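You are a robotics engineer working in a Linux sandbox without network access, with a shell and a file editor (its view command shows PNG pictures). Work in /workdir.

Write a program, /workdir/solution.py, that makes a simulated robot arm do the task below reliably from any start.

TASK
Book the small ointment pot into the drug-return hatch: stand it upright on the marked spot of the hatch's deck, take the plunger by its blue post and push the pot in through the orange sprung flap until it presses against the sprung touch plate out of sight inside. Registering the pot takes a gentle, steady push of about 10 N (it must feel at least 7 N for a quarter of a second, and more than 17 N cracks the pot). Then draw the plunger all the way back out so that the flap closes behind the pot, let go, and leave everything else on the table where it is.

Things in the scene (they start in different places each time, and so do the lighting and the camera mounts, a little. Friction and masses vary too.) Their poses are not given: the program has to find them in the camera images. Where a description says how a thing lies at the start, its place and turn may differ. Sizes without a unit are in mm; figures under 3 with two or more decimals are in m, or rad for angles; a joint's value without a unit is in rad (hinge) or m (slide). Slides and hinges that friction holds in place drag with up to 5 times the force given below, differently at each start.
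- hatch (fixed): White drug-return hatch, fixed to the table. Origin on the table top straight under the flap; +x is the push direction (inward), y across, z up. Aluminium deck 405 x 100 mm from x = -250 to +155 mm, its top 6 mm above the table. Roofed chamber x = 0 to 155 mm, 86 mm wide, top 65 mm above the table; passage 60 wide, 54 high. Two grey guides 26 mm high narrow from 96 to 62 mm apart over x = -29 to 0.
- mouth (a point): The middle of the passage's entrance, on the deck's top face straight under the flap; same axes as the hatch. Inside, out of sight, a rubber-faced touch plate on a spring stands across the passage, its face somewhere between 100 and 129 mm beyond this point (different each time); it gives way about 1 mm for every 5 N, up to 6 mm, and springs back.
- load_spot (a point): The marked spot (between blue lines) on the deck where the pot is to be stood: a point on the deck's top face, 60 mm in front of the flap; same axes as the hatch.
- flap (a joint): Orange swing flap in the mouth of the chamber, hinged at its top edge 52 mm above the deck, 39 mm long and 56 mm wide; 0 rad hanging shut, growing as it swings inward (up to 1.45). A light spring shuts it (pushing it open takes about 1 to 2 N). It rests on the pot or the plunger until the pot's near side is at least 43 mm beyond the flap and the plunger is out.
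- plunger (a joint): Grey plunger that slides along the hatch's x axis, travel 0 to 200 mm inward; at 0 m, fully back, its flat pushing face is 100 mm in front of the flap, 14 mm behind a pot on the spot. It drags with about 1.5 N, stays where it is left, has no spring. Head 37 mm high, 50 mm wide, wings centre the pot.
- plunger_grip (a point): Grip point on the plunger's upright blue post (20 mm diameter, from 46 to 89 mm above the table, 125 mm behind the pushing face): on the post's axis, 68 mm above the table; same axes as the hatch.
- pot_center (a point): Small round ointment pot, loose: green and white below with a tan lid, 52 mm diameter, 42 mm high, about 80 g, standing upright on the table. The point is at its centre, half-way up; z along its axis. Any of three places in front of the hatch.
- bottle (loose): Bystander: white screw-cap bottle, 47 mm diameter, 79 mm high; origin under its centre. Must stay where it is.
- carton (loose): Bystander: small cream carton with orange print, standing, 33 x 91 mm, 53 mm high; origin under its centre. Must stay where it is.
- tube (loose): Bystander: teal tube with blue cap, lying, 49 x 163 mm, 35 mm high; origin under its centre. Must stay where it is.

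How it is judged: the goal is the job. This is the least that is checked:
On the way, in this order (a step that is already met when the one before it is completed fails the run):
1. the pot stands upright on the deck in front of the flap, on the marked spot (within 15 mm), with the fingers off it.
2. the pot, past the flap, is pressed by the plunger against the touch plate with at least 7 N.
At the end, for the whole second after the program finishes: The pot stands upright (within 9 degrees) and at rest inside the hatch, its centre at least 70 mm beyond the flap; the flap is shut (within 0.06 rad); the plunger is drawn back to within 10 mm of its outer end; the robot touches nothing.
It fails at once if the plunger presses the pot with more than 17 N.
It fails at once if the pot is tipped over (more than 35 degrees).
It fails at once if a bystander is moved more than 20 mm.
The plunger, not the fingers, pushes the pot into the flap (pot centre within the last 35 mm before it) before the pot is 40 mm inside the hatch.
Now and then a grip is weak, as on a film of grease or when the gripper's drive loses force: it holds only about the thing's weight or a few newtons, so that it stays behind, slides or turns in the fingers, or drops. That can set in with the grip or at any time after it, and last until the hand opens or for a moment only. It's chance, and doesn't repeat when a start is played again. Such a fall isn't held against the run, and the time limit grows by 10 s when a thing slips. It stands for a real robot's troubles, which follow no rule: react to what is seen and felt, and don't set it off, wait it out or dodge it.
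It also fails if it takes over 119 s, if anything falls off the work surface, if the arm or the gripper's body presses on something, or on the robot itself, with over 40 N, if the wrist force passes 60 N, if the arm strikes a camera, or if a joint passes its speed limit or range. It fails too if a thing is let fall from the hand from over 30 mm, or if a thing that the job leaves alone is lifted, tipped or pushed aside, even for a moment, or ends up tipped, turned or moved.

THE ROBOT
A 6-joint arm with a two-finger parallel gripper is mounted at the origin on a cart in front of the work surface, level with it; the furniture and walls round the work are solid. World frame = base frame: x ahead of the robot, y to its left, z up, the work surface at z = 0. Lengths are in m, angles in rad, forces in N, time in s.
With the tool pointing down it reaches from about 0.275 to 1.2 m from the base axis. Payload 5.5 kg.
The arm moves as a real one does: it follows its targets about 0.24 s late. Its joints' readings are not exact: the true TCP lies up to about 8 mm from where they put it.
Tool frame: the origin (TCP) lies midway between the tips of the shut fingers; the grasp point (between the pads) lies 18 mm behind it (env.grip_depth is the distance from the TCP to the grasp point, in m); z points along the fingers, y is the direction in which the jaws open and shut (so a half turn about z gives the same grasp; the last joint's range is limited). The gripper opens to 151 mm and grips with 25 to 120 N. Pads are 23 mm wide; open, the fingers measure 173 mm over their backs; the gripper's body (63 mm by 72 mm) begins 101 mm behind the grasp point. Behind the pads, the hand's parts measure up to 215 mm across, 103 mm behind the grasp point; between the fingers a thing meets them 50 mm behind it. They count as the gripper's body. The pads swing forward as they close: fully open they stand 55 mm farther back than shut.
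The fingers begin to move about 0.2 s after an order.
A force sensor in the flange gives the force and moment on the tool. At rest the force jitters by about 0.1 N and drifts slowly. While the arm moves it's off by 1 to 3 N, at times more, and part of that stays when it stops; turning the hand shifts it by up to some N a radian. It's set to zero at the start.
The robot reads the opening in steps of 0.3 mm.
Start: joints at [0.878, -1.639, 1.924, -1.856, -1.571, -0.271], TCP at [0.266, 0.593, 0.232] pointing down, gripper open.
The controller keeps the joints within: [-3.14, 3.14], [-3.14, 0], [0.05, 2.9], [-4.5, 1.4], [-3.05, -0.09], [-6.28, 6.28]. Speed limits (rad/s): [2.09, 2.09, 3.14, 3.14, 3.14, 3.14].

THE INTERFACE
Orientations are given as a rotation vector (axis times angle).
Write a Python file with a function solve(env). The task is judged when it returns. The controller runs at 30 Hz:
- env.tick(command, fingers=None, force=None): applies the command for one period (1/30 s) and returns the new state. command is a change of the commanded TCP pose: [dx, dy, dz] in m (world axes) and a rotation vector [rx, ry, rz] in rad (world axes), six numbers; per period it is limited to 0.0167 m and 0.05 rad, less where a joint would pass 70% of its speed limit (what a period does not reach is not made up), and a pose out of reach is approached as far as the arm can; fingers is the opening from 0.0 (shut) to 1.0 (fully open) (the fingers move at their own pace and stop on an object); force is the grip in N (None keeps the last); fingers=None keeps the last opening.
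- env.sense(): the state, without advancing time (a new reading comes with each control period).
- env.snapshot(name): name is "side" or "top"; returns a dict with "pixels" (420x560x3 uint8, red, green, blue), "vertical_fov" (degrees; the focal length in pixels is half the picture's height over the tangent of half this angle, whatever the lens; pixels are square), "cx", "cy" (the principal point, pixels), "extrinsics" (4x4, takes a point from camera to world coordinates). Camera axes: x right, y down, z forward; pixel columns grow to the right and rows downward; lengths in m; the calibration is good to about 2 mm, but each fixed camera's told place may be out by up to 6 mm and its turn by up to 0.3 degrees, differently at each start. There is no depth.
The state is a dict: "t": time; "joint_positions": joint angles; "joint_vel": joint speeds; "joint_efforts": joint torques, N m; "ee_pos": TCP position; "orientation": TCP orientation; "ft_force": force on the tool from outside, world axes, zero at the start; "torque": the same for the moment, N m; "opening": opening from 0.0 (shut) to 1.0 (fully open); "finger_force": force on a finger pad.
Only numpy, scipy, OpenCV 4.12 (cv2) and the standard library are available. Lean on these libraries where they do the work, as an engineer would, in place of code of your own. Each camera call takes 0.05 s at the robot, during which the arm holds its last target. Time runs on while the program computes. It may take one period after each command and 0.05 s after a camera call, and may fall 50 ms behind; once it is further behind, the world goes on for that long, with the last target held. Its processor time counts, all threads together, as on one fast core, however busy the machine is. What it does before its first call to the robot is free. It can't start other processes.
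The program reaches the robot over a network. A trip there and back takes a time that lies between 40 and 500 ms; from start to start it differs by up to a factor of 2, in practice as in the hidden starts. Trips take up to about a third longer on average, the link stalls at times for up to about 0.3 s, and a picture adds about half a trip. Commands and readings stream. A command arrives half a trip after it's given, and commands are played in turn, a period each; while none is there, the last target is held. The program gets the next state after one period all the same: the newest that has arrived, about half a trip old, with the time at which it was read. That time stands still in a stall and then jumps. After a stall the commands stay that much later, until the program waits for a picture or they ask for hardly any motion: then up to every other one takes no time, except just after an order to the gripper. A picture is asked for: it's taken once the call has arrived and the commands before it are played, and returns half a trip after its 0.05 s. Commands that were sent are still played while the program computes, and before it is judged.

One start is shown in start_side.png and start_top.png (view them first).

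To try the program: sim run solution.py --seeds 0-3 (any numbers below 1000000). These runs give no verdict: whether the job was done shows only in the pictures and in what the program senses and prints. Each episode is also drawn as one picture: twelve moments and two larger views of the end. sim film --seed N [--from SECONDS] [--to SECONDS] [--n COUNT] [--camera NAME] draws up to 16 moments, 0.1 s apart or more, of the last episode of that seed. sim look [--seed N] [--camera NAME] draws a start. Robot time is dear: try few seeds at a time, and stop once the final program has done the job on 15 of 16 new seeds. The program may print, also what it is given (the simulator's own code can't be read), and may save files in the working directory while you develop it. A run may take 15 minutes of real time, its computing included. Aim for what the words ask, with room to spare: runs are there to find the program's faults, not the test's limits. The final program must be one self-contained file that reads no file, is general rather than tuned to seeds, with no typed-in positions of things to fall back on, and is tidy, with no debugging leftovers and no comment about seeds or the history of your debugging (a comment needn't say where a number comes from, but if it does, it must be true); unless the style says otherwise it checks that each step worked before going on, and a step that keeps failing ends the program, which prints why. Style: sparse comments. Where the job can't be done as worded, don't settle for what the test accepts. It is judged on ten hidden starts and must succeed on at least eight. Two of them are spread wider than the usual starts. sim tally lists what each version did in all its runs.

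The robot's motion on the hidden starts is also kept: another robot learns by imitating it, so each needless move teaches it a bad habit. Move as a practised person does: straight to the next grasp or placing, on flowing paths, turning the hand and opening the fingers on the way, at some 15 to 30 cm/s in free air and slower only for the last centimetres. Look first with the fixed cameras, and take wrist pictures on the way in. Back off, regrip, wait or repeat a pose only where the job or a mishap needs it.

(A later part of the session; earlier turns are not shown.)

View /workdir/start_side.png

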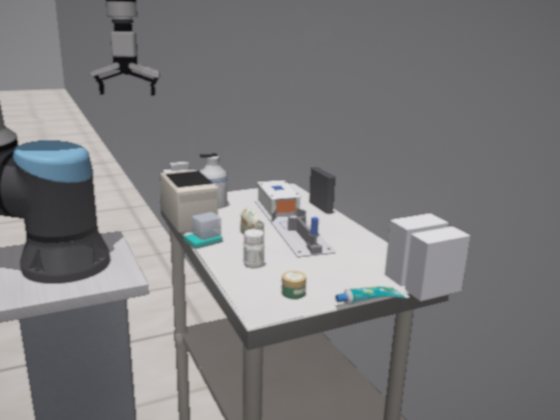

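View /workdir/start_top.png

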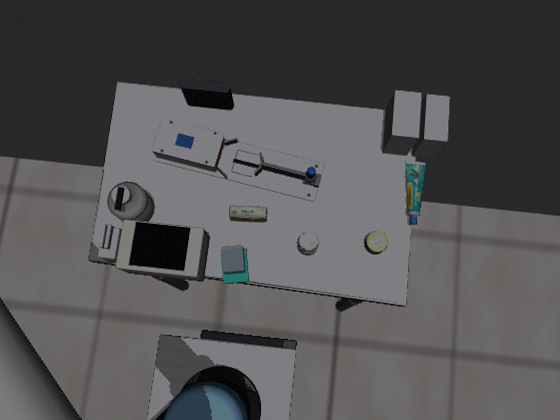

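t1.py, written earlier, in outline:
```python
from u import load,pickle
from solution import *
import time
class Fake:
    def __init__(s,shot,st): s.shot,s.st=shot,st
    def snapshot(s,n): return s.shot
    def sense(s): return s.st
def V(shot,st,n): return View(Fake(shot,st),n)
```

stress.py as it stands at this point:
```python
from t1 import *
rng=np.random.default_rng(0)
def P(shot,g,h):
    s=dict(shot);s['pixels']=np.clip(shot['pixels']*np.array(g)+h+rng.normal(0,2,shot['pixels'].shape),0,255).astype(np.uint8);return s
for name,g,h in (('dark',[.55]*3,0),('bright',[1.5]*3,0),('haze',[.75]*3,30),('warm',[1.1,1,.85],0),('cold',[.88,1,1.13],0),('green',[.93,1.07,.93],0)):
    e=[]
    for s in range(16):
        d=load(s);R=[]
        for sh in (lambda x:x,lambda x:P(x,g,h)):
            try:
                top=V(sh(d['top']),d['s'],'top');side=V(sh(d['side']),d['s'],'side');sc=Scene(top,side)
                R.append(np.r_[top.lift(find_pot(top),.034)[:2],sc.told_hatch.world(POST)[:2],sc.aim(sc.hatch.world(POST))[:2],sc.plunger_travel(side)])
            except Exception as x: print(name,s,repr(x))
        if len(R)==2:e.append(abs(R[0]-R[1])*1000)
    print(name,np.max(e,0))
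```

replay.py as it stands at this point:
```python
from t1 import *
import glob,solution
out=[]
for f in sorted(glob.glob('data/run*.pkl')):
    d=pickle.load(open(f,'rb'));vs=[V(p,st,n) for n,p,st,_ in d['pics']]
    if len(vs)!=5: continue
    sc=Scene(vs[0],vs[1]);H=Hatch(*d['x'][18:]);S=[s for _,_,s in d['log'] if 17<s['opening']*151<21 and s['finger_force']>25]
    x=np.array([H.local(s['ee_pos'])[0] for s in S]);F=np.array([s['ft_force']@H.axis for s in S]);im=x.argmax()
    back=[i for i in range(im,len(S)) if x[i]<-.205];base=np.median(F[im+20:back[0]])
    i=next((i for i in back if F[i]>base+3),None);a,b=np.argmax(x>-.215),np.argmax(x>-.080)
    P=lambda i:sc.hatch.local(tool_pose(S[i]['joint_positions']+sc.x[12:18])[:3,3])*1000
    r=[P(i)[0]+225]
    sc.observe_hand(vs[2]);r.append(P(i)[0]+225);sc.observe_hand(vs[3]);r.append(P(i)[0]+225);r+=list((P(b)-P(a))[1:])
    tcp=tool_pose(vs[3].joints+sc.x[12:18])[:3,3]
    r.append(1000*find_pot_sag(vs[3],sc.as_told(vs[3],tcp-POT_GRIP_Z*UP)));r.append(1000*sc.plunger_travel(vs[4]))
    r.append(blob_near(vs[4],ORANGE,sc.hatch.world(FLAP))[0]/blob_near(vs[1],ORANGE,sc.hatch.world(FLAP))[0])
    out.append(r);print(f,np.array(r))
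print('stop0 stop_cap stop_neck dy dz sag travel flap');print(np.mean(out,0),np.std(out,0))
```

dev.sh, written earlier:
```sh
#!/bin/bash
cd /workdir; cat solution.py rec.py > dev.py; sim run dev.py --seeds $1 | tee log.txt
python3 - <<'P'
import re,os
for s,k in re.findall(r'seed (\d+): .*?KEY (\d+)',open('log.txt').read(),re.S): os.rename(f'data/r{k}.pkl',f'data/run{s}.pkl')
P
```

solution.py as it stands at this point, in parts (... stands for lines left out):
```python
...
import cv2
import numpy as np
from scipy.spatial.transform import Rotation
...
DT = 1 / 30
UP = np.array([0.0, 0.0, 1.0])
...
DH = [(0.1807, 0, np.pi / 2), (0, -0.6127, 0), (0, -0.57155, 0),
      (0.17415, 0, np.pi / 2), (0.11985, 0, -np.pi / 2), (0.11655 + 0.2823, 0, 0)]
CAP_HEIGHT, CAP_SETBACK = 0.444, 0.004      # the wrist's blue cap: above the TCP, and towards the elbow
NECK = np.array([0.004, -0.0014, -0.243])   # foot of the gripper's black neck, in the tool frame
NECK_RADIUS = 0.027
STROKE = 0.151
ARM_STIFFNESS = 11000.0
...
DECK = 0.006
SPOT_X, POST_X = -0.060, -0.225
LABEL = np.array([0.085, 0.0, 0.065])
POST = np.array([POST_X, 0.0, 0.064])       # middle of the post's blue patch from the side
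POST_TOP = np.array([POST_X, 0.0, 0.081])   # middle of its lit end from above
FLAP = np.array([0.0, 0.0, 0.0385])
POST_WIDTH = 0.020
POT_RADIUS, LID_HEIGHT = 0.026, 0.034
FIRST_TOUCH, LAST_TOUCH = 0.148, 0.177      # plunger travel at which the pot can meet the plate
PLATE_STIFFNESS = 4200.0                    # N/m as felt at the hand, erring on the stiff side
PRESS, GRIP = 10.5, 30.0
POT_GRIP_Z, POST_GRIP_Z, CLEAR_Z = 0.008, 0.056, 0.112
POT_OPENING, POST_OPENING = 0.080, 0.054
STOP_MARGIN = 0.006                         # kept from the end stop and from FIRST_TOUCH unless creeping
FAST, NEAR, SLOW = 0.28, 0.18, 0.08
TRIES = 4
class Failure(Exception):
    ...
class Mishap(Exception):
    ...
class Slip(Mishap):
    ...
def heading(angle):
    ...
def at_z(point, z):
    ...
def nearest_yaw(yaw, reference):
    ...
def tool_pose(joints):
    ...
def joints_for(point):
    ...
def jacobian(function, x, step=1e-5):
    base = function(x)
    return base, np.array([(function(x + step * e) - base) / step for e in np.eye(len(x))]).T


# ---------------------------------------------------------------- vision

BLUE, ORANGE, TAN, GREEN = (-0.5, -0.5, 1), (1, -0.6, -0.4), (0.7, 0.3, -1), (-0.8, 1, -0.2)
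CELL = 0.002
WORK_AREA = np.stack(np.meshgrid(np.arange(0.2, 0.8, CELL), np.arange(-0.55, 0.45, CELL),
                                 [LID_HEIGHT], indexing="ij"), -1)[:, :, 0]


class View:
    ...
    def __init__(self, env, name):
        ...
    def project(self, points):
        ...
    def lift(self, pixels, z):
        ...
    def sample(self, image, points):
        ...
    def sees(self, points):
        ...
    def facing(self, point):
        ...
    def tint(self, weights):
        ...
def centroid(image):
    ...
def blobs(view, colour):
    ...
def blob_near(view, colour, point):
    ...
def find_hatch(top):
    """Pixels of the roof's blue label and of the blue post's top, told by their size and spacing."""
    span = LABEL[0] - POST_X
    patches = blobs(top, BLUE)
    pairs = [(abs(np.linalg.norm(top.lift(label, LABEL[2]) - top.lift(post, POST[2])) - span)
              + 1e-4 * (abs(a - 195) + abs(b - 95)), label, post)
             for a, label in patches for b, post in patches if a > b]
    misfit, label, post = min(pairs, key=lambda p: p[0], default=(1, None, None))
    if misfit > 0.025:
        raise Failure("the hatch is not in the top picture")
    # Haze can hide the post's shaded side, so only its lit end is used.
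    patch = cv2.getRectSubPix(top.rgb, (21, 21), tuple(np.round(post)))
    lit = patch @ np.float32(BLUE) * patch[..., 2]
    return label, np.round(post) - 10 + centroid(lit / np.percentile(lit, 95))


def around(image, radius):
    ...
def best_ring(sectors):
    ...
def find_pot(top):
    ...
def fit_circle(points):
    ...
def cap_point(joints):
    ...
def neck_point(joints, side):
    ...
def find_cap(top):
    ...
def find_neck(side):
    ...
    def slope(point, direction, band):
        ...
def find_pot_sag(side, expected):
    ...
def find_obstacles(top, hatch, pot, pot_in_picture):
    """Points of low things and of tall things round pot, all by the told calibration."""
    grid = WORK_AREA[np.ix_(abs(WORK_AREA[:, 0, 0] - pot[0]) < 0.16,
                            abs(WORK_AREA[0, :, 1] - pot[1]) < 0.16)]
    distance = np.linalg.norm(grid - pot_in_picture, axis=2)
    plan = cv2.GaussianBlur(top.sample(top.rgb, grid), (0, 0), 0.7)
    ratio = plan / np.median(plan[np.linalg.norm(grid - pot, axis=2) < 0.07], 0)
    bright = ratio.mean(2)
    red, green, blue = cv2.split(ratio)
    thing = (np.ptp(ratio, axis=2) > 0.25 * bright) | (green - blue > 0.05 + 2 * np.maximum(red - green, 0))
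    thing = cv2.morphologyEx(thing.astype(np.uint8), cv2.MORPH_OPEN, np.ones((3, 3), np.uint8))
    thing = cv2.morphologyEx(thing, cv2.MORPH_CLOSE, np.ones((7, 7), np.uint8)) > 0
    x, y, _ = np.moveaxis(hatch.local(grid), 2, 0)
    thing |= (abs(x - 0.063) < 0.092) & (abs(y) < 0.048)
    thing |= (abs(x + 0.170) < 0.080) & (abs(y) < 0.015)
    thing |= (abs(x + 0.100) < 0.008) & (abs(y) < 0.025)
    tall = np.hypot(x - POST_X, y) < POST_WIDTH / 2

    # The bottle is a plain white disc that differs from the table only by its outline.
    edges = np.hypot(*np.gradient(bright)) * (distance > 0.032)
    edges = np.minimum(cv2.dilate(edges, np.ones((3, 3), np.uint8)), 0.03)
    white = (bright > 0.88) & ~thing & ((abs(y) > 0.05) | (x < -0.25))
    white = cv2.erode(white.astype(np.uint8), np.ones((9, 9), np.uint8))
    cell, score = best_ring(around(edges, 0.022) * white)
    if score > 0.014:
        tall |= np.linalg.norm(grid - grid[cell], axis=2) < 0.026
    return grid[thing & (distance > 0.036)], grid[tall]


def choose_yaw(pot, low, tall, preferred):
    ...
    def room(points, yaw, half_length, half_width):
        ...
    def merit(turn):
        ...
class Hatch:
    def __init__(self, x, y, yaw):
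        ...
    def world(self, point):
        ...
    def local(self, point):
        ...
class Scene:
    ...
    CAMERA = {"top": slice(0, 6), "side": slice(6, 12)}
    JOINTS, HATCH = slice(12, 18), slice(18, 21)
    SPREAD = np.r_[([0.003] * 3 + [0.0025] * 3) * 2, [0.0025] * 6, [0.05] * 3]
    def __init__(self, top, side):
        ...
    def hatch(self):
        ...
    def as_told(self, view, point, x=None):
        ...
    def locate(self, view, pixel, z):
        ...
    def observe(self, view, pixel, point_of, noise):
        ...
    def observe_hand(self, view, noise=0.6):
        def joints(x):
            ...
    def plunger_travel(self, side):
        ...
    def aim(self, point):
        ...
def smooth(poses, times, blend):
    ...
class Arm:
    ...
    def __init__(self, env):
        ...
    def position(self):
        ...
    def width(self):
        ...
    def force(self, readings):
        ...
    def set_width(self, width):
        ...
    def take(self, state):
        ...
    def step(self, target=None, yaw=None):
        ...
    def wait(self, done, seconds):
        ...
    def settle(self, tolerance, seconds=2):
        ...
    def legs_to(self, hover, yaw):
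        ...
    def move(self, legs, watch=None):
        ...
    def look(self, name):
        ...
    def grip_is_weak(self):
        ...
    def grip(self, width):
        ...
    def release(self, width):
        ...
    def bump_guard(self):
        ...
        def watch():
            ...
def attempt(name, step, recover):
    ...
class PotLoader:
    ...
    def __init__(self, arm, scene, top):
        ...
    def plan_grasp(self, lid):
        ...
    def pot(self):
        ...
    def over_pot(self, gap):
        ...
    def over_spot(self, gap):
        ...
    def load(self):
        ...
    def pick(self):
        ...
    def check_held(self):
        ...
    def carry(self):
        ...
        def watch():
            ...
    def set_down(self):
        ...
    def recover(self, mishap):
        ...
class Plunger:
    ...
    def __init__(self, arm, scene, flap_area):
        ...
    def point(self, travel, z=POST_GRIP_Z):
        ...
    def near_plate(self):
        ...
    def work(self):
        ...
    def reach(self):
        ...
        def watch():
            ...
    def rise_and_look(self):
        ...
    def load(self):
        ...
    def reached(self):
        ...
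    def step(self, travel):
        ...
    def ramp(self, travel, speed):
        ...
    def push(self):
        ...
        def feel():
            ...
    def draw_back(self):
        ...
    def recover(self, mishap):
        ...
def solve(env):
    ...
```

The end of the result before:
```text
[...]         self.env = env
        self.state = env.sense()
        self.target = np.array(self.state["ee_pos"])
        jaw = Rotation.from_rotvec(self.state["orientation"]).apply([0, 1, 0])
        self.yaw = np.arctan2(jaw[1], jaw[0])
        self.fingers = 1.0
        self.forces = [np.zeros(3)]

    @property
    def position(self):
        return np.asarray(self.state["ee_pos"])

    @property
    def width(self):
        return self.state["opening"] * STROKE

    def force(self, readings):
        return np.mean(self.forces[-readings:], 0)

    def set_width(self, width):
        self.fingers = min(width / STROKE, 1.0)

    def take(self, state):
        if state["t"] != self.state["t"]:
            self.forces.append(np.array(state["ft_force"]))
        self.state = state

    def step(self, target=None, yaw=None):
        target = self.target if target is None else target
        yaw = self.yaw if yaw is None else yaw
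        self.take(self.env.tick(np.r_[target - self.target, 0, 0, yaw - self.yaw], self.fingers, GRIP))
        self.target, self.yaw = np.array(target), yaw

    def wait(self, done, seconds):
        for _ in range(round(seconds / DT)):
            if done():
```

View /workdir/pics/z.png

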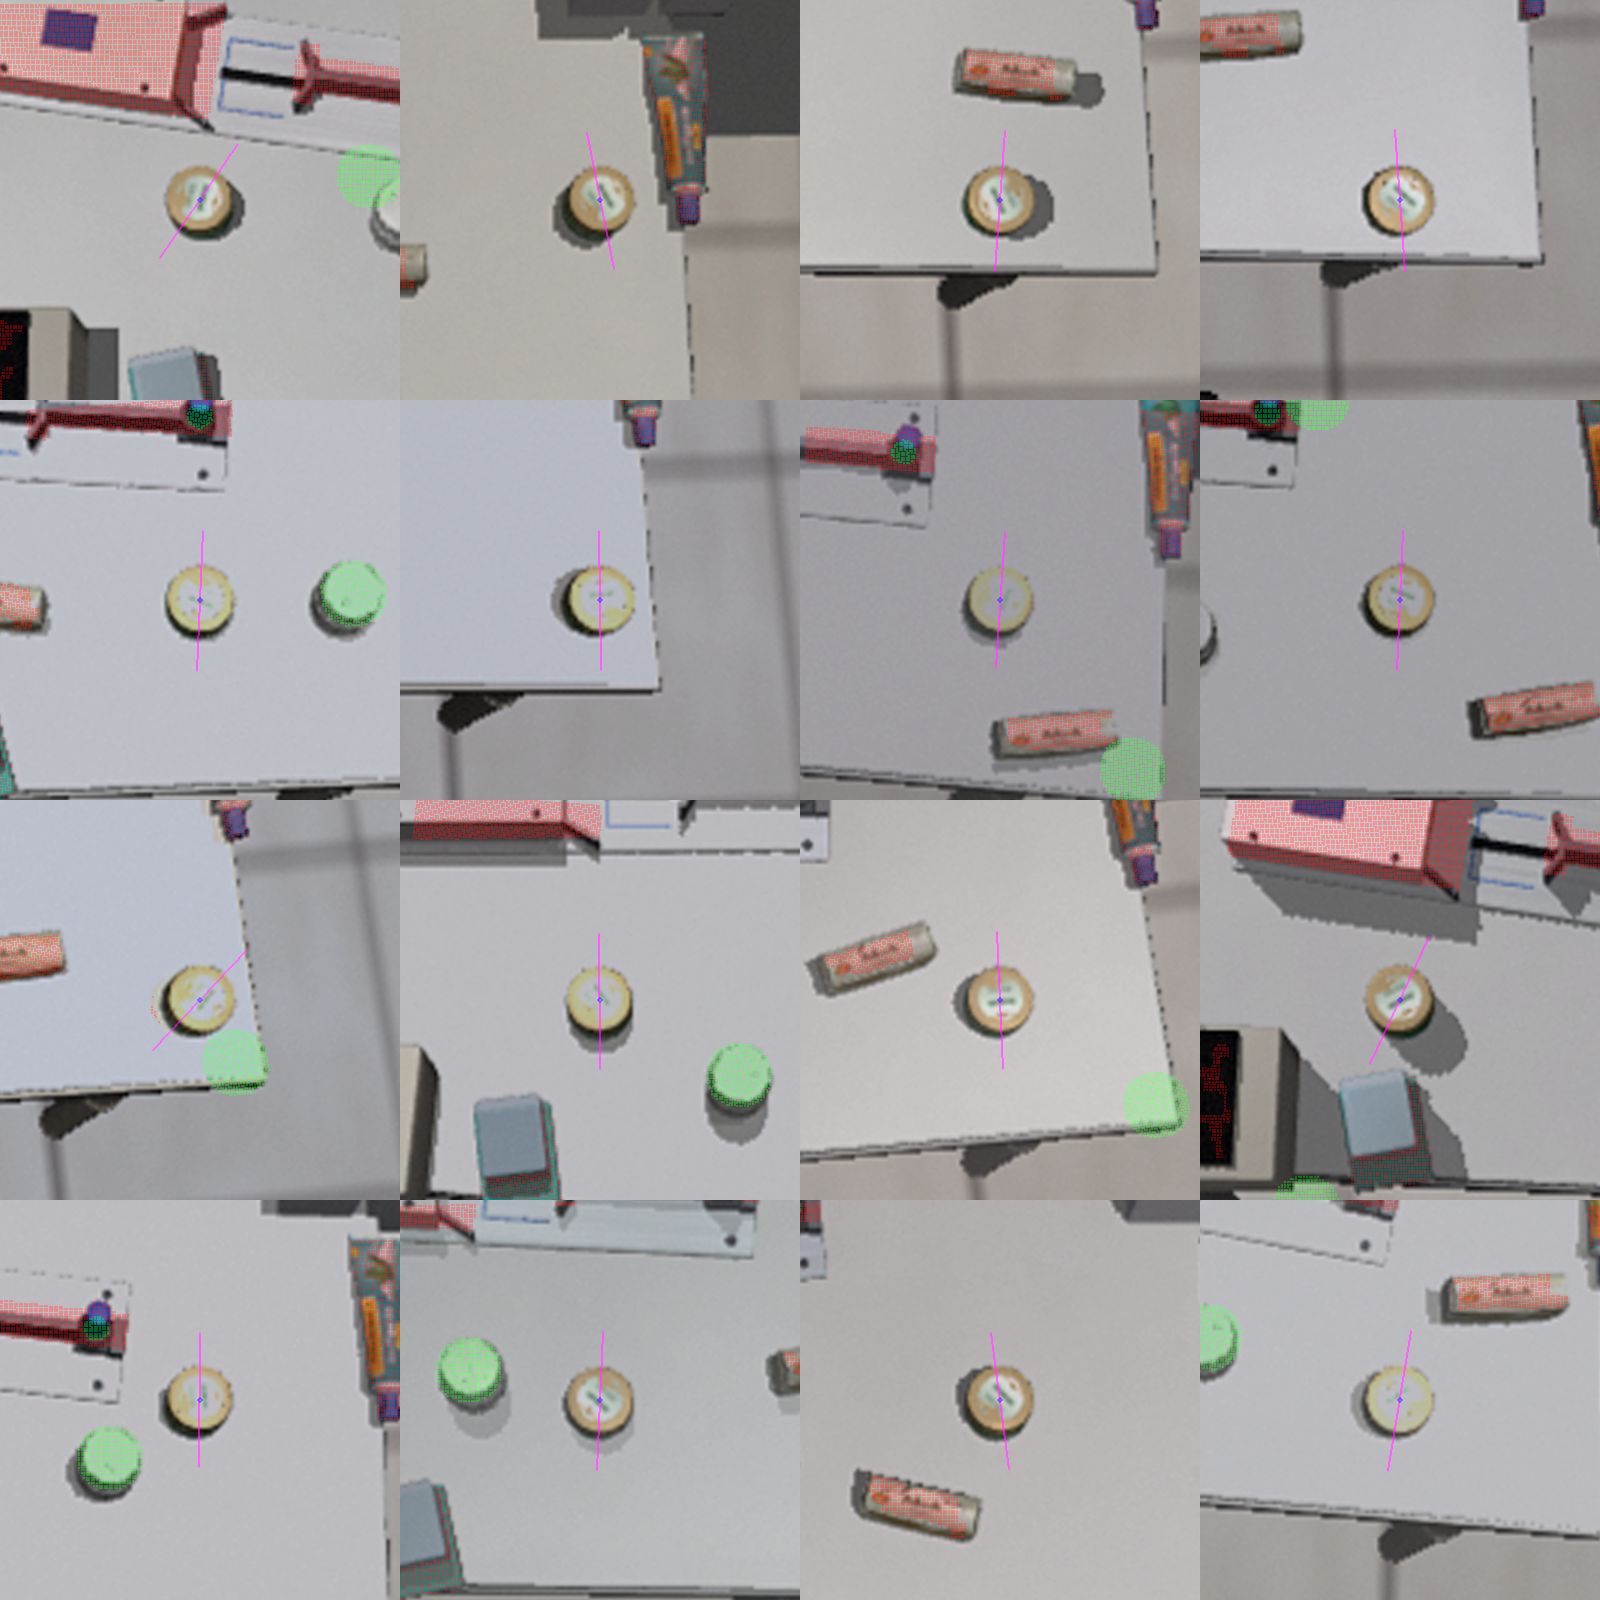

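```bash
cd /workdir; python3 - <<'E'
s=open('solution.py').read()
def rep(a,b):
    global s
    assert s.count(a)==1,(a,s.count(a)); s=s.replace(a,b)
rep("(-0.5, -0.5, 1)","(0, -1, 1)")
rep("in patches if a > b]","in patches if a > 140 > b]")
rep("    if score > 0.014:","    global SC; SC=score\n    if score > 0.014:")
open('tmpsol.py','w').write(s)
open('solution.py','w').write(s.replace("    global SC; SC=score\n",""))
E
python3 - <<'E'
from t1 import *
import tmpsol
for s in range(16):
    d=load(s);top=V(d['top'],d['s'],'top');side=V(d['side'],d['s'],'side');sc=Scene(top,side);pot=top.lift(find_pot(top),.034)
    tmpsol.find_obstacles(top,sc.told_hatch,pot,pot)
    print(s,'%.4f'%tmpsol.SC,[int(b[0]) for b in blobs(top,BLUE)],[int(b[0]) for b in blobs(side,BLUE)])
E
python3 stress.py; python3 replay.py | tail -2
```

```text
0 0.0147 [202, 98, 72] [28, 137, 71]
1 0.0134 [100, 205, 67] [121, 76]
2 0.0137 [195, 99, 63] [26, 130, 70]
3 0.0127 [95, 189, 67] [104, 71]
4 0.0271 [206, 93, 64] [25, 115, 61]
5 0.0132 [199, 91, 64] [93, 73]
6 0.0186 [201, 54, 54] [28, 137, 73]
7 0.0144 [216, 98, 72] [104, 54]
8 0.0141 [93, 189, 66] [100, 60]
9 0.0274 [97, 203, 65] [25, 116, 57]
10 0.0140 [87, 196, 63] [118, 72]
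11 0.0240 [201, 103, 70] [25, 146, 64]
12 0.0278 [198, 87, 60] [115, 72]
13 0.0293 [201, 89, 64] [29, 135, 74]
14 0.0119 [103, 200, 66] [173, 82]
15 0.0250 [201, 63, 55] [28, 139, 78]
dark [0.53 0.47 0.17 0.3  0.44 0.42 0.  ]
bright [0.2  0.24 0.05 0.07 0.4  0.37 1.  ]
haze [1.09 0.73 0.97 0.22 0.67 0.43 0.  ]
warm [0.45 0.35 0.14 0.1  0.23 0.16 0.  ]
cold [0.26 0.61 0.1  0.11 0.14 0.2  0.  ]
green [0.39 0.12 0.15 0.11 0.34 0.16 0.  ]
stop0 stop_cap stop_neck dy dz sag travel flap
[ 0.67  1.72  1.93  0.15  0.05  1.5  -1.08  1.  ] [2.46 2.1  1.92 0.38 0.07 2.63 0.76 0.01]
```

```bash
cd /workdir; sed -i 's/if score > 0.014:/if score > 0.02:/' solution.py; rm tmpsol.py; sim run solution.py --seeds 2000-2007
```

```text
seed 2000: ran (37.11 s, 0.07 s of it while the program computed)
  peaks (forces smoothed over 0.04 s; joint_speed as a share of its limit): {'wrist_N': 22.26, 'joint_speed': 0.45}
  printed:
    pressed with 10.4 N over a drag of 6.6 N, 175 mm in
    the pot is booked in, the plunger is back and the flap is shut
seed 2001: ran (33.75 s, 0.07 s of it while the program computed)
  peaks (forces smoothed over 0.04 s; joint_speed as a share of its limit): {'wrist_N': 19.29, 'joint_speed': 0.46}
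  printed:
    pressed with 10.5 N over a drag of 5.2 N, 168 mm in
    the pot is booked in, the plunger is back and the flap is shut
seed 2002: ran (33.15 s, 0.07 s of it while the program computed)
  peaks (forces smoothed over 0.04 s; joint_speed as a share of its limit): {'wrist_N': 15.33, 'joint_speed': 0.41}
  printed:
    pressed with 10.6 N over a drag of 2.7 N, 176 mm in
    the pot is booked in, the plunger is back and the flap is shut
seed 2003: ran (34.66 s, 0.07 s of it while the program computed)
  peaks (forces smoothed over 0.04 s; joint_speed as a share of its limit): {'wrist_N': 19.67, 'joint_speed': 0.37}
  printed:
    pressed with 10.2 N over a drag of 5.6 N, 182 mm in
    the pot is booked in, the plunger is back and the flap is shut
seed 2004: ran (32.31 s, 0.07 s of it while the program computed)
  peaks (forces smoothed over 0.04 s; joint_speed as a share of its limit): {'wrist_N': 18.76, 'joint_speed': 0.39}
  printed:
    pressed with 10.4 N over a drag of 6.3 N, 169 mm in
    the pot is booked in, the plunger is back and the flap is shut
seed 2005: ran (36.07 s, 0.06 s of it while the program computed)
  peaks (forces smoothed over 0.04 s; joint_speed as a share of its limit): {'wrist_N': 18.18, 'joint_speed': 0.36}
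  printed:
    pressed with 10.3 N over a drag of 5.6 N, 155 mm in
    the pot is booked in, the plunger is back and the flap is shut
seed 2006: ran (32.22 s, 0.07 s of it while the program computed)
  peaks (forces smoothed over 0.04 s; joint_speed as a share of its limit): {'wrist_N': 17.5, 'joint_speed': 0.35}
  printed:
    pressed with 10.5 N over a drag of 6.4 N, 163 mm in
    the pot is booked in, the plunger is back and the flap is shut
seed 2007: ran (32.83 s, 0.06 s of it while the program computed)
  peaks (forces smoothed over 0.04 s; joint_speed as a share of its limit): {'wrist_N': 16.86, 'joint_speed': 0.36}
  printed:
    pressed with 10.3 N over a drag of 3.3 N, 164 mm in
    the pot is booked in, the plunger is back and the flap is shut
seed 2000 drawn, picture: /workdir/pics/film_50_2000.png
seed 2001 drawn, picture: /workdir/pics/film_50_2001.png
seed 2002 drawn, picture: /workdir/pics/film_50_2002.png
seed 2003 drawn, picture: /workdir/pics/film_50_2003.png
seed 2004 drawn, picture: /workdir/pics/film_50_2004.png
seed 2005 drawn, picture: /workdir/pics/film_50_2005.png
seed 2006 drawn, picture: /workdir/pics/film_50_2006.png
seed 2007 drawn, picture: /workdir/pics/film_50_2007.png
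8 run
```

```bash
cd /workdir; sim film --seed 2005 --from 5 --to 22 --n 16 --camera side; sim film --seed 2001 --from 14 --to 21 --n 8 --camera top; python3 - <<'E'
import cv2,numpy as np
r=[cv2.imread(f'pics/film_50_{s}.png') for s in range(2000,2008)]
r=[np.hstack([cv2.resize(i[50:200,60:270],(420,300)),i[770:1070,740:1160],i[730:1030,70:490][:, :120*0+420]])[:, :1260] for i in r]
cv2.imwrite('pics/z.png',cv2.resize(np.vstack([np.hstack(r[i:i+2]) for i in range(0,8,2)]),None,fx=.78,fy=.78,interpolation=cv2.INTER_AREA))
E
ls -t pics | head -3
```

View /workdir/pics/z.png

```text
picture: /workdir/pics/part_0_2005.png
picture: /workdir/pics/part_1_2001.png
z.png
part_1_2001.png
part_0_2005.png
```

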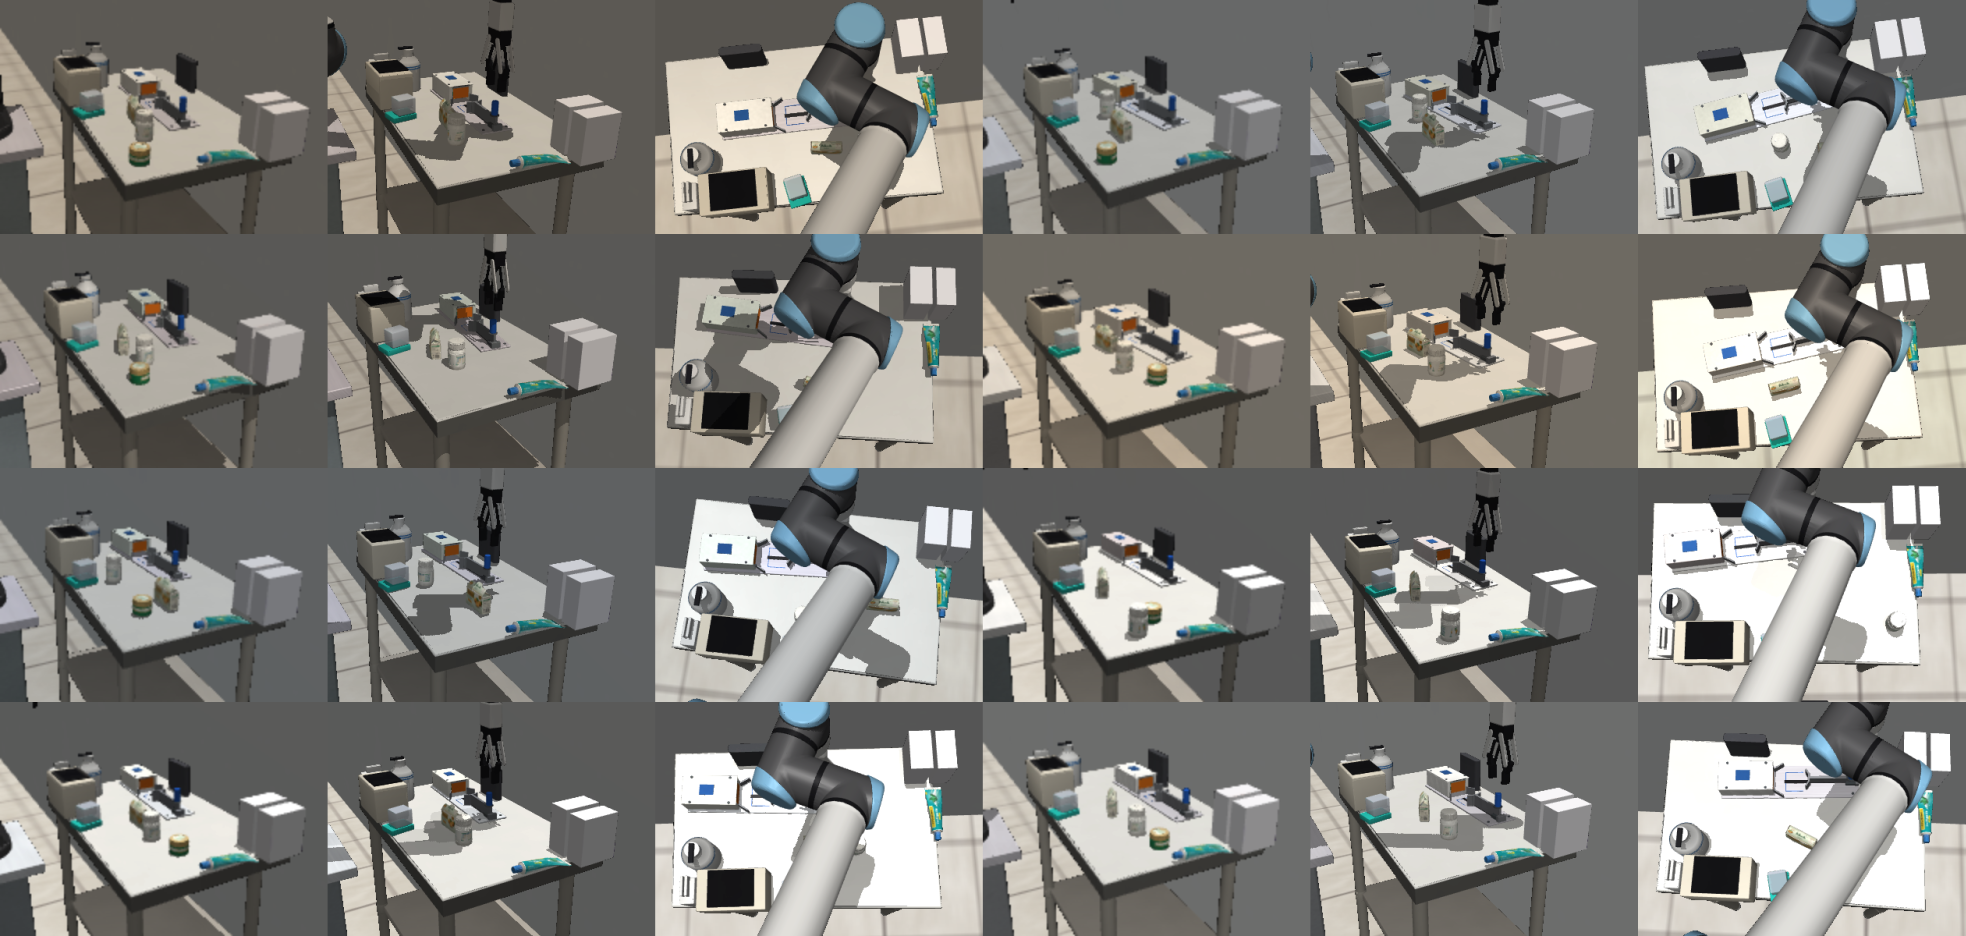

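View /workdir/pics/part_1_2001.png

View /workdir/pics/part_0_2005.png

```bash
cd /workdir; sim run solution.py --seeds 2008-2015
```

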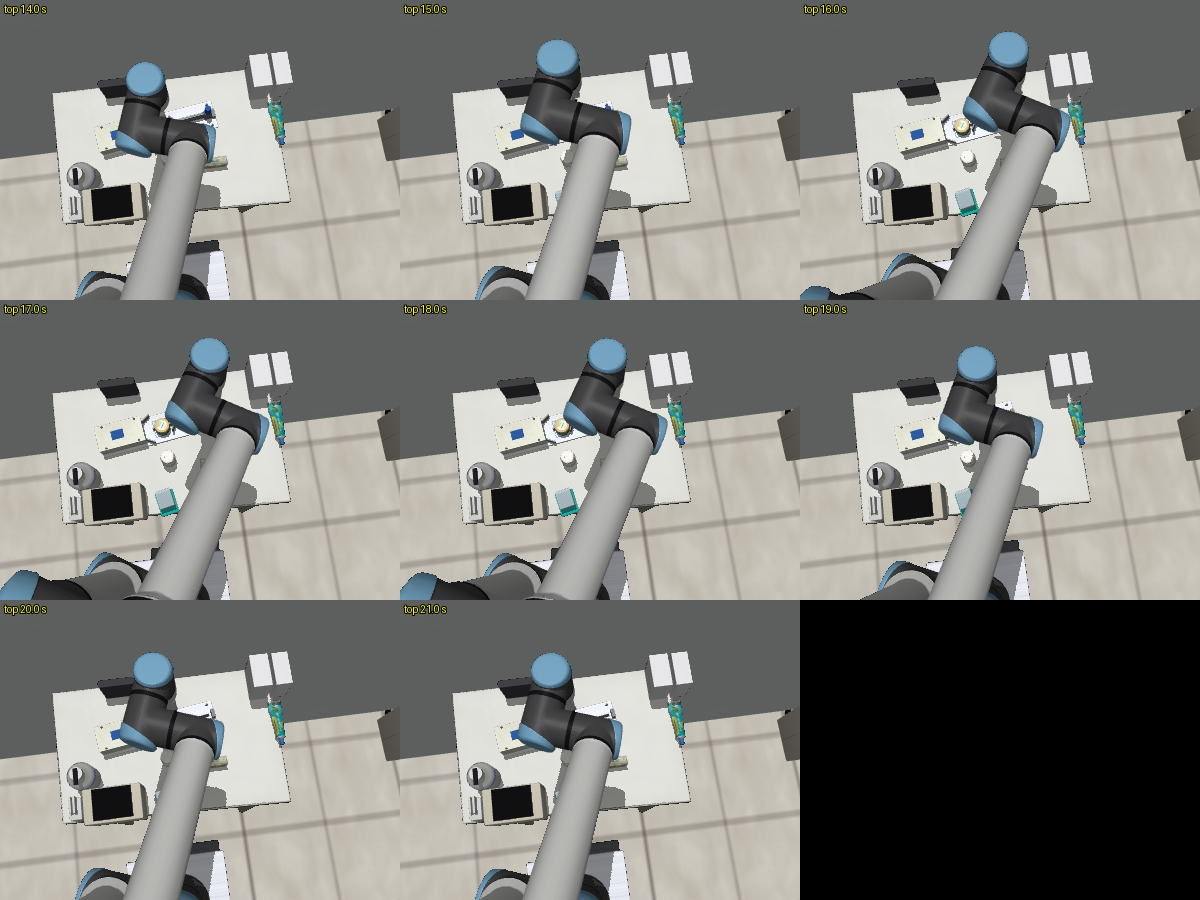

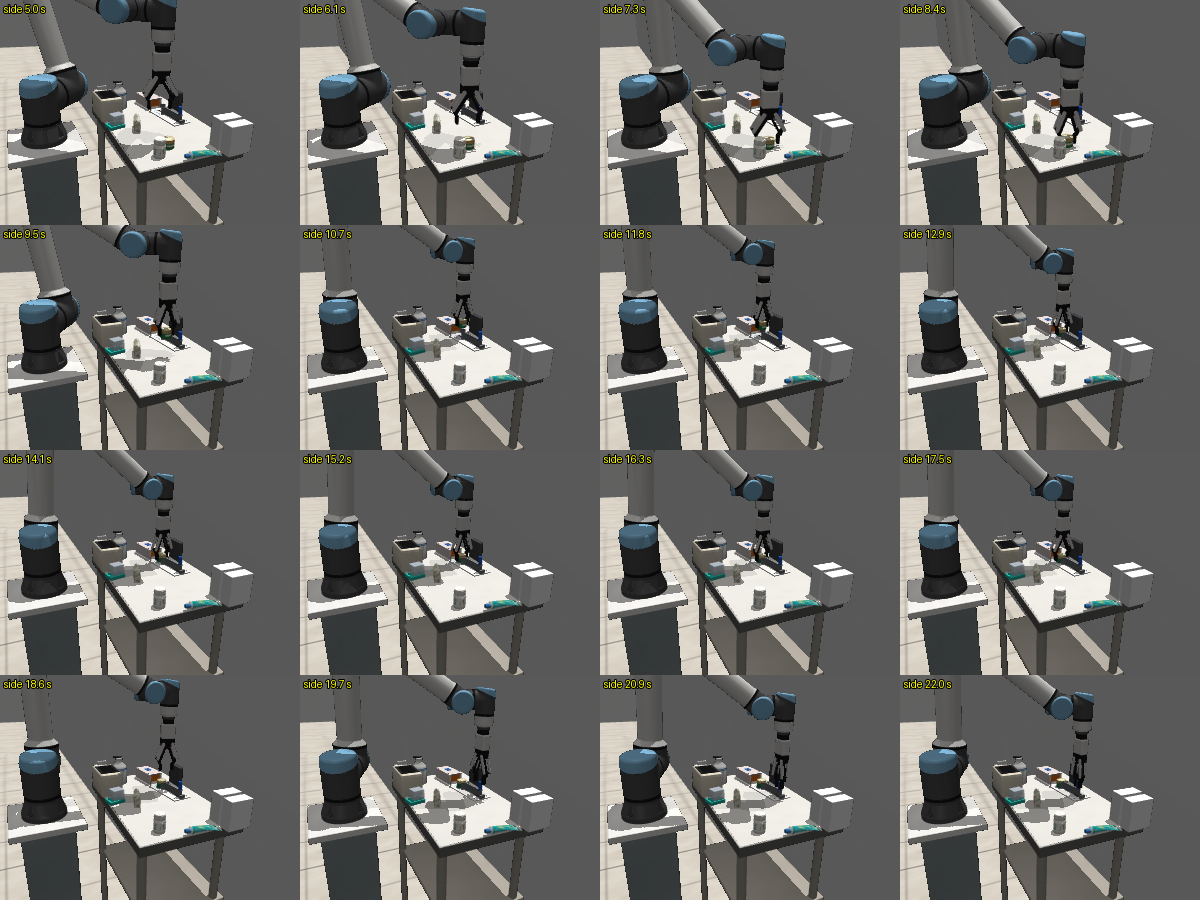

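```text
seed 2008: ran (32.12 s, 0.07 s of it while the program computed)
  peaks (forces smoothed over 0.04 s; joint_speed as a share of its limit): {'wrist_N': 20.64, 'joint_speed': 0.36}
  printed:
    pressed with 10.3 N over a drag of 8.2 N, 163 mm in
    the pot is booked in, the plunger is back and the flap is shut
seed 2009: ran (31.53 s, 0.08 s of it while the program computed)
  peaks (forces smoothed over 0.04 s; joint_speed as a share of its limit): {'wrist_N': 18.18, 'joint_speed': 0.47}
  printed:
    pressed with 10.0 N over a drag of 3.9 N, 163 mm in
    the pot is booked in, the plunger is back and the flap is shut
seed 2010: ran (35.41 s, 0.07 s of it while the program computed)
  peaks (forces smoothed over 0.04 s; joint_speed as a share of its limit): {'wrist_N': 19.38, 'joint_speed': 0.37}
  printed:
    pressed with 10.1 N over a drag of 6.3 N, 182 mm in
    the pot is booked in, the plunger is back and the flap is shut
seed 2011: ran (34.5 s, 0.07 s of it while the program computed)
  peaks (forces smoothed over 0.04 s; joint_speed as a share of its limit): {'wrist_N': 18.6, 'joint_speed': 0.35}
  printed:
    pressed with 10.3 N over a drag of 5.5 N, 176 mm in
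    the pot is booked in, the plunger is back and the flap is shut
seed 2012: ran (36.97 s, 0.07 s of it while the program computed)
  peaks (forces smoothed over 0.04 s; joint_speed as a share of its limit): {'wrist_N': 19.72, 'joint_speed': 0.35}
  printed:
    pressed with 10.5 N over a drag of 7.7 N, 181 mm in
    the pot is booked in, the plunger is back and the flap is shut
seed 2013: ran (33.94 s, 0.06 s of it while the program computed)
  peaks (forces smoothed over 0.04 s; joint_speed as a share of its limit): {'wrist_N': 17.79, 'joint_speed': 0.38}
  printed:
    pressed with 10.3 N over a drag of 5.6 N, 179 mm in
    the pot is booked in, the plunger is back and the flap is shut
seed 2014: ran (31.82 s, 0.07 s of it while the program computed)
  peaks (forces smoothed over 0.04 s; joint_speed as a share of its limit): {'wrist_N': 16.75, 'joint_speed': 0.36}
  printed:
    pressed with 10.6 N over a drag of 2.7 N, 178 mm in
    the pot is booked in, the plunger is back and the flap is shut
seed 2015: ran (30.97 s, 0.07 s of it while the program computed)
  peaks (forces smoothed over 0.04 s; joint_speed as a share of its limit): {'wrist_N': 16.32, 'joint_speed': 0.37}
  printed:
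    pressed with 10.4 N over a drag of 3.7 N, 158 mm in
    the pot is booked in, the plunger is back and the flap is shut
seed 2008 drawn, picture: /workdir/pics/film_58_2008.png
seed 2009 drawn, picture: /workdir/pics/film_58_2009.png
seed 2010 drawn, picture: /workdir/pics/film_58_2010.png
seed 2011 drawn, picture: /workdir/pics/film_58_2011.png
seed 2012 drawn, picture: /workdir/pics/film_58_2012.png
seed 2013 drawn, picture: /workdir/pics/film_58_2013.png
seed 2014 drawn, picture: /workdir/pics/film_58_2014.png
seed 2015 drawn, picture: /workdir/pics/film_58_2015.png
8 run
```

```bash
cd /workdir; python3 - <<'E'
import cv2,numpy as np
r=[cv2.imread(f'pics/film_58_{s}.png') for s in range(2008,2016)]
r=[np.hstack([cv2.resize(i[50:200,60:270],(420,300)),i[775:1075,720:1140]]) for i in r]
cv2.imwrite('pics/z.png',np.vstack([np.hstack(r[i:i+2]) for i in range(0,8,2)]))
E
mkdir -p dev; mv data fdata dev.py dev.sh fault.py fit.py grab.py k.py lg.py log.txt p1.py pl.py probe*.py rec.py replay.py stress.py t1.py u.py v1.py vis.py dev/; rm -rf __pycache__; sim tally; grep -n -i -e print -e seed -e 'open(' solution.py; ls
```

View /workdir/pics/z.png

```text
version 1, grab.py: 4 runs, on seeds 0-3; peak wrist force 0 N, highest fall 0 mm, largest shift of a thing to be left alone 0 mm
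version 2, grab.py: 16 runs, on seeds 0-15; peak wrist force 0 N, highest fall 0 mm, largest shift of a thing to be left alone 0 mm
version 3, probe.py: 3 runs, on seeds 2-4; peak wrist force 2 N, highest fall 0 mm, largest shift of a thing to be left alone 0 mm
version 4, dev.py: 3 runs, on seeds 0-2; peak wrist force 60 N, highest fall 0 mm, largest shift of a thing to be left alone 0 mm
version 5, dev.py: 4 runs, on seeds 0-3; peak wrist force 20 N, highest fall 0 mm, largest shift of a thing to be left alone 0 mm
version 6, dev.py: 8 runs, on seeds 4-11; peak wrist force 25 N, highest fall 0 mm, largest shift of a thing to be left alone 0 mm
version 7, dev.py: 4 runs, on seeds 0-3; peak wrist force 22 N, highest fall 1 mm, largest shift of a thing to be left alone 0 mm
version 8, solution.py as it stands: 16 runs, on seeds 2000-2015; peak wrist force 22 N, highest fall 0 mm, largest shift of a thing to be left alone 0 mm
542:            print(f"{name}: {mishap}")
767:                print(f"pressed with {press:.1f} N over a drag of {drag:.1f} N, {reached * 1000:.0f} mm in")
811:        print("the pot is booked in, the plunger is back and the flap is shut")
813:        print(f"stopped: {failure}")
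dev
pics
solution.py
start_side.png
start_top.png
```

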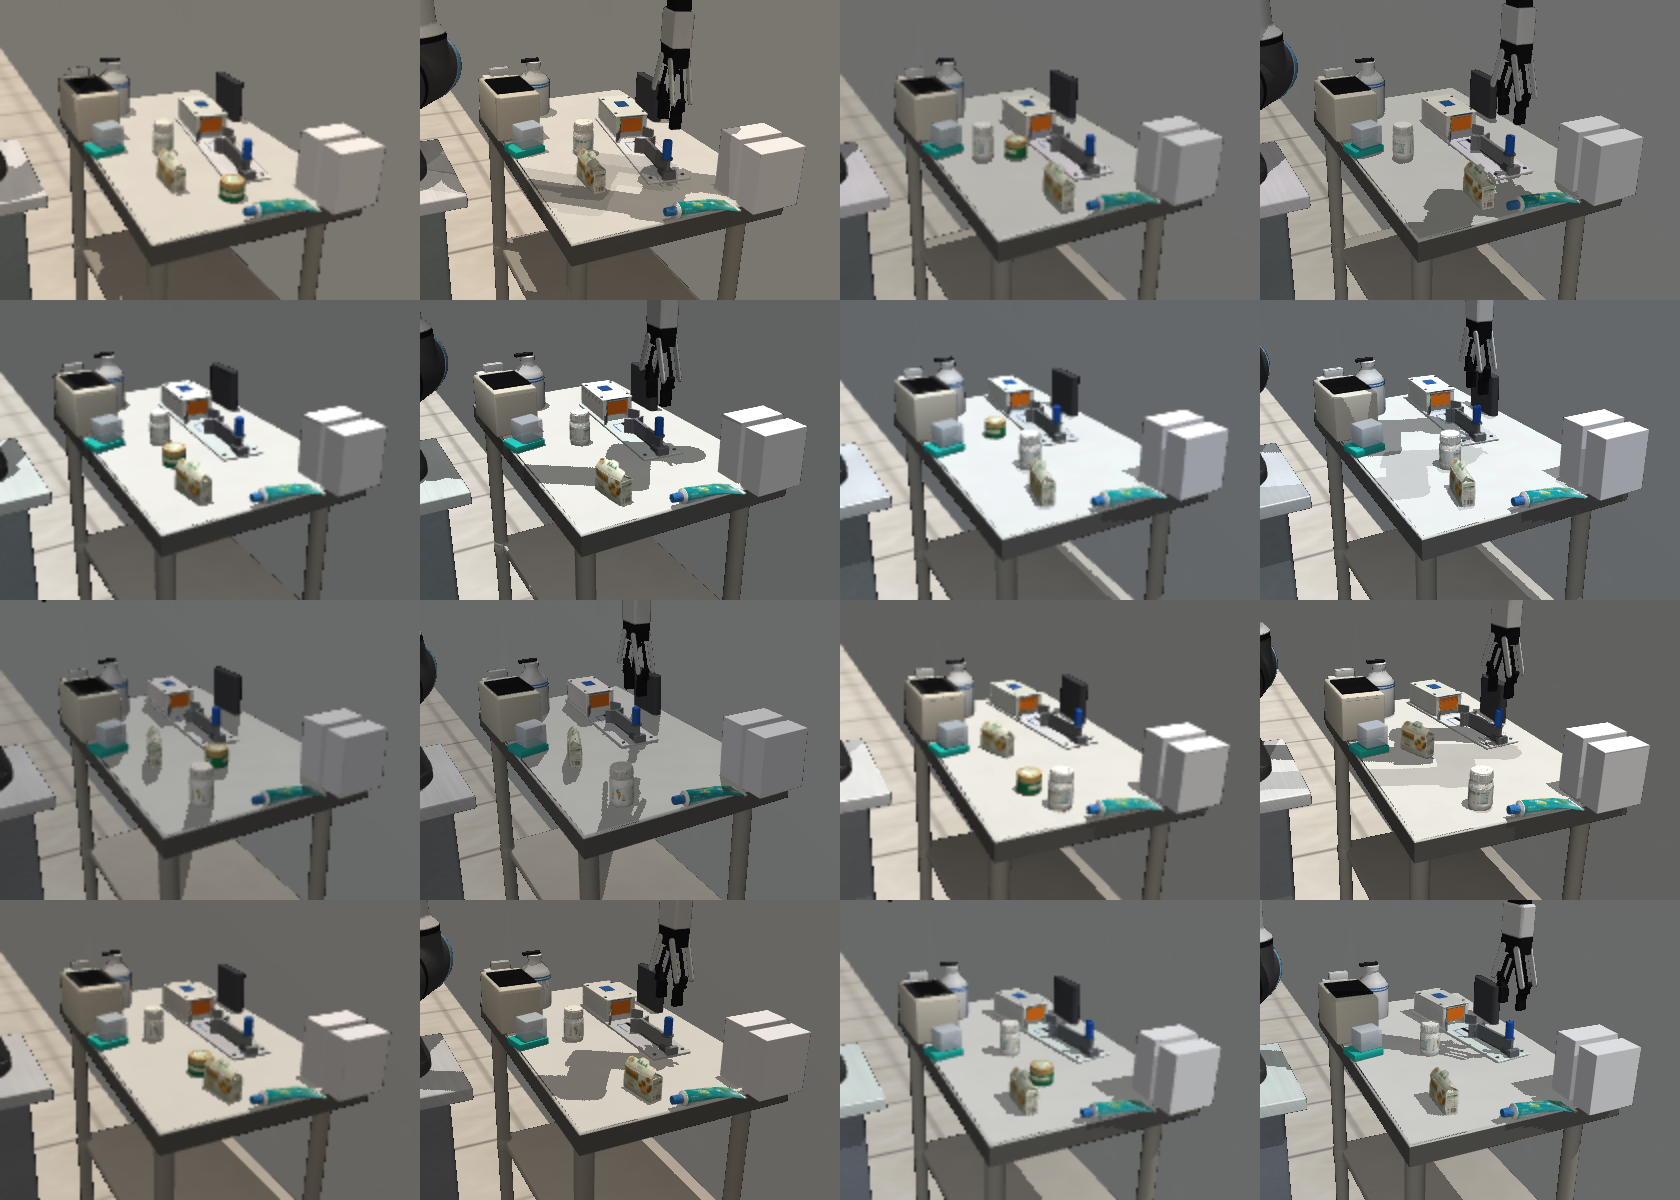

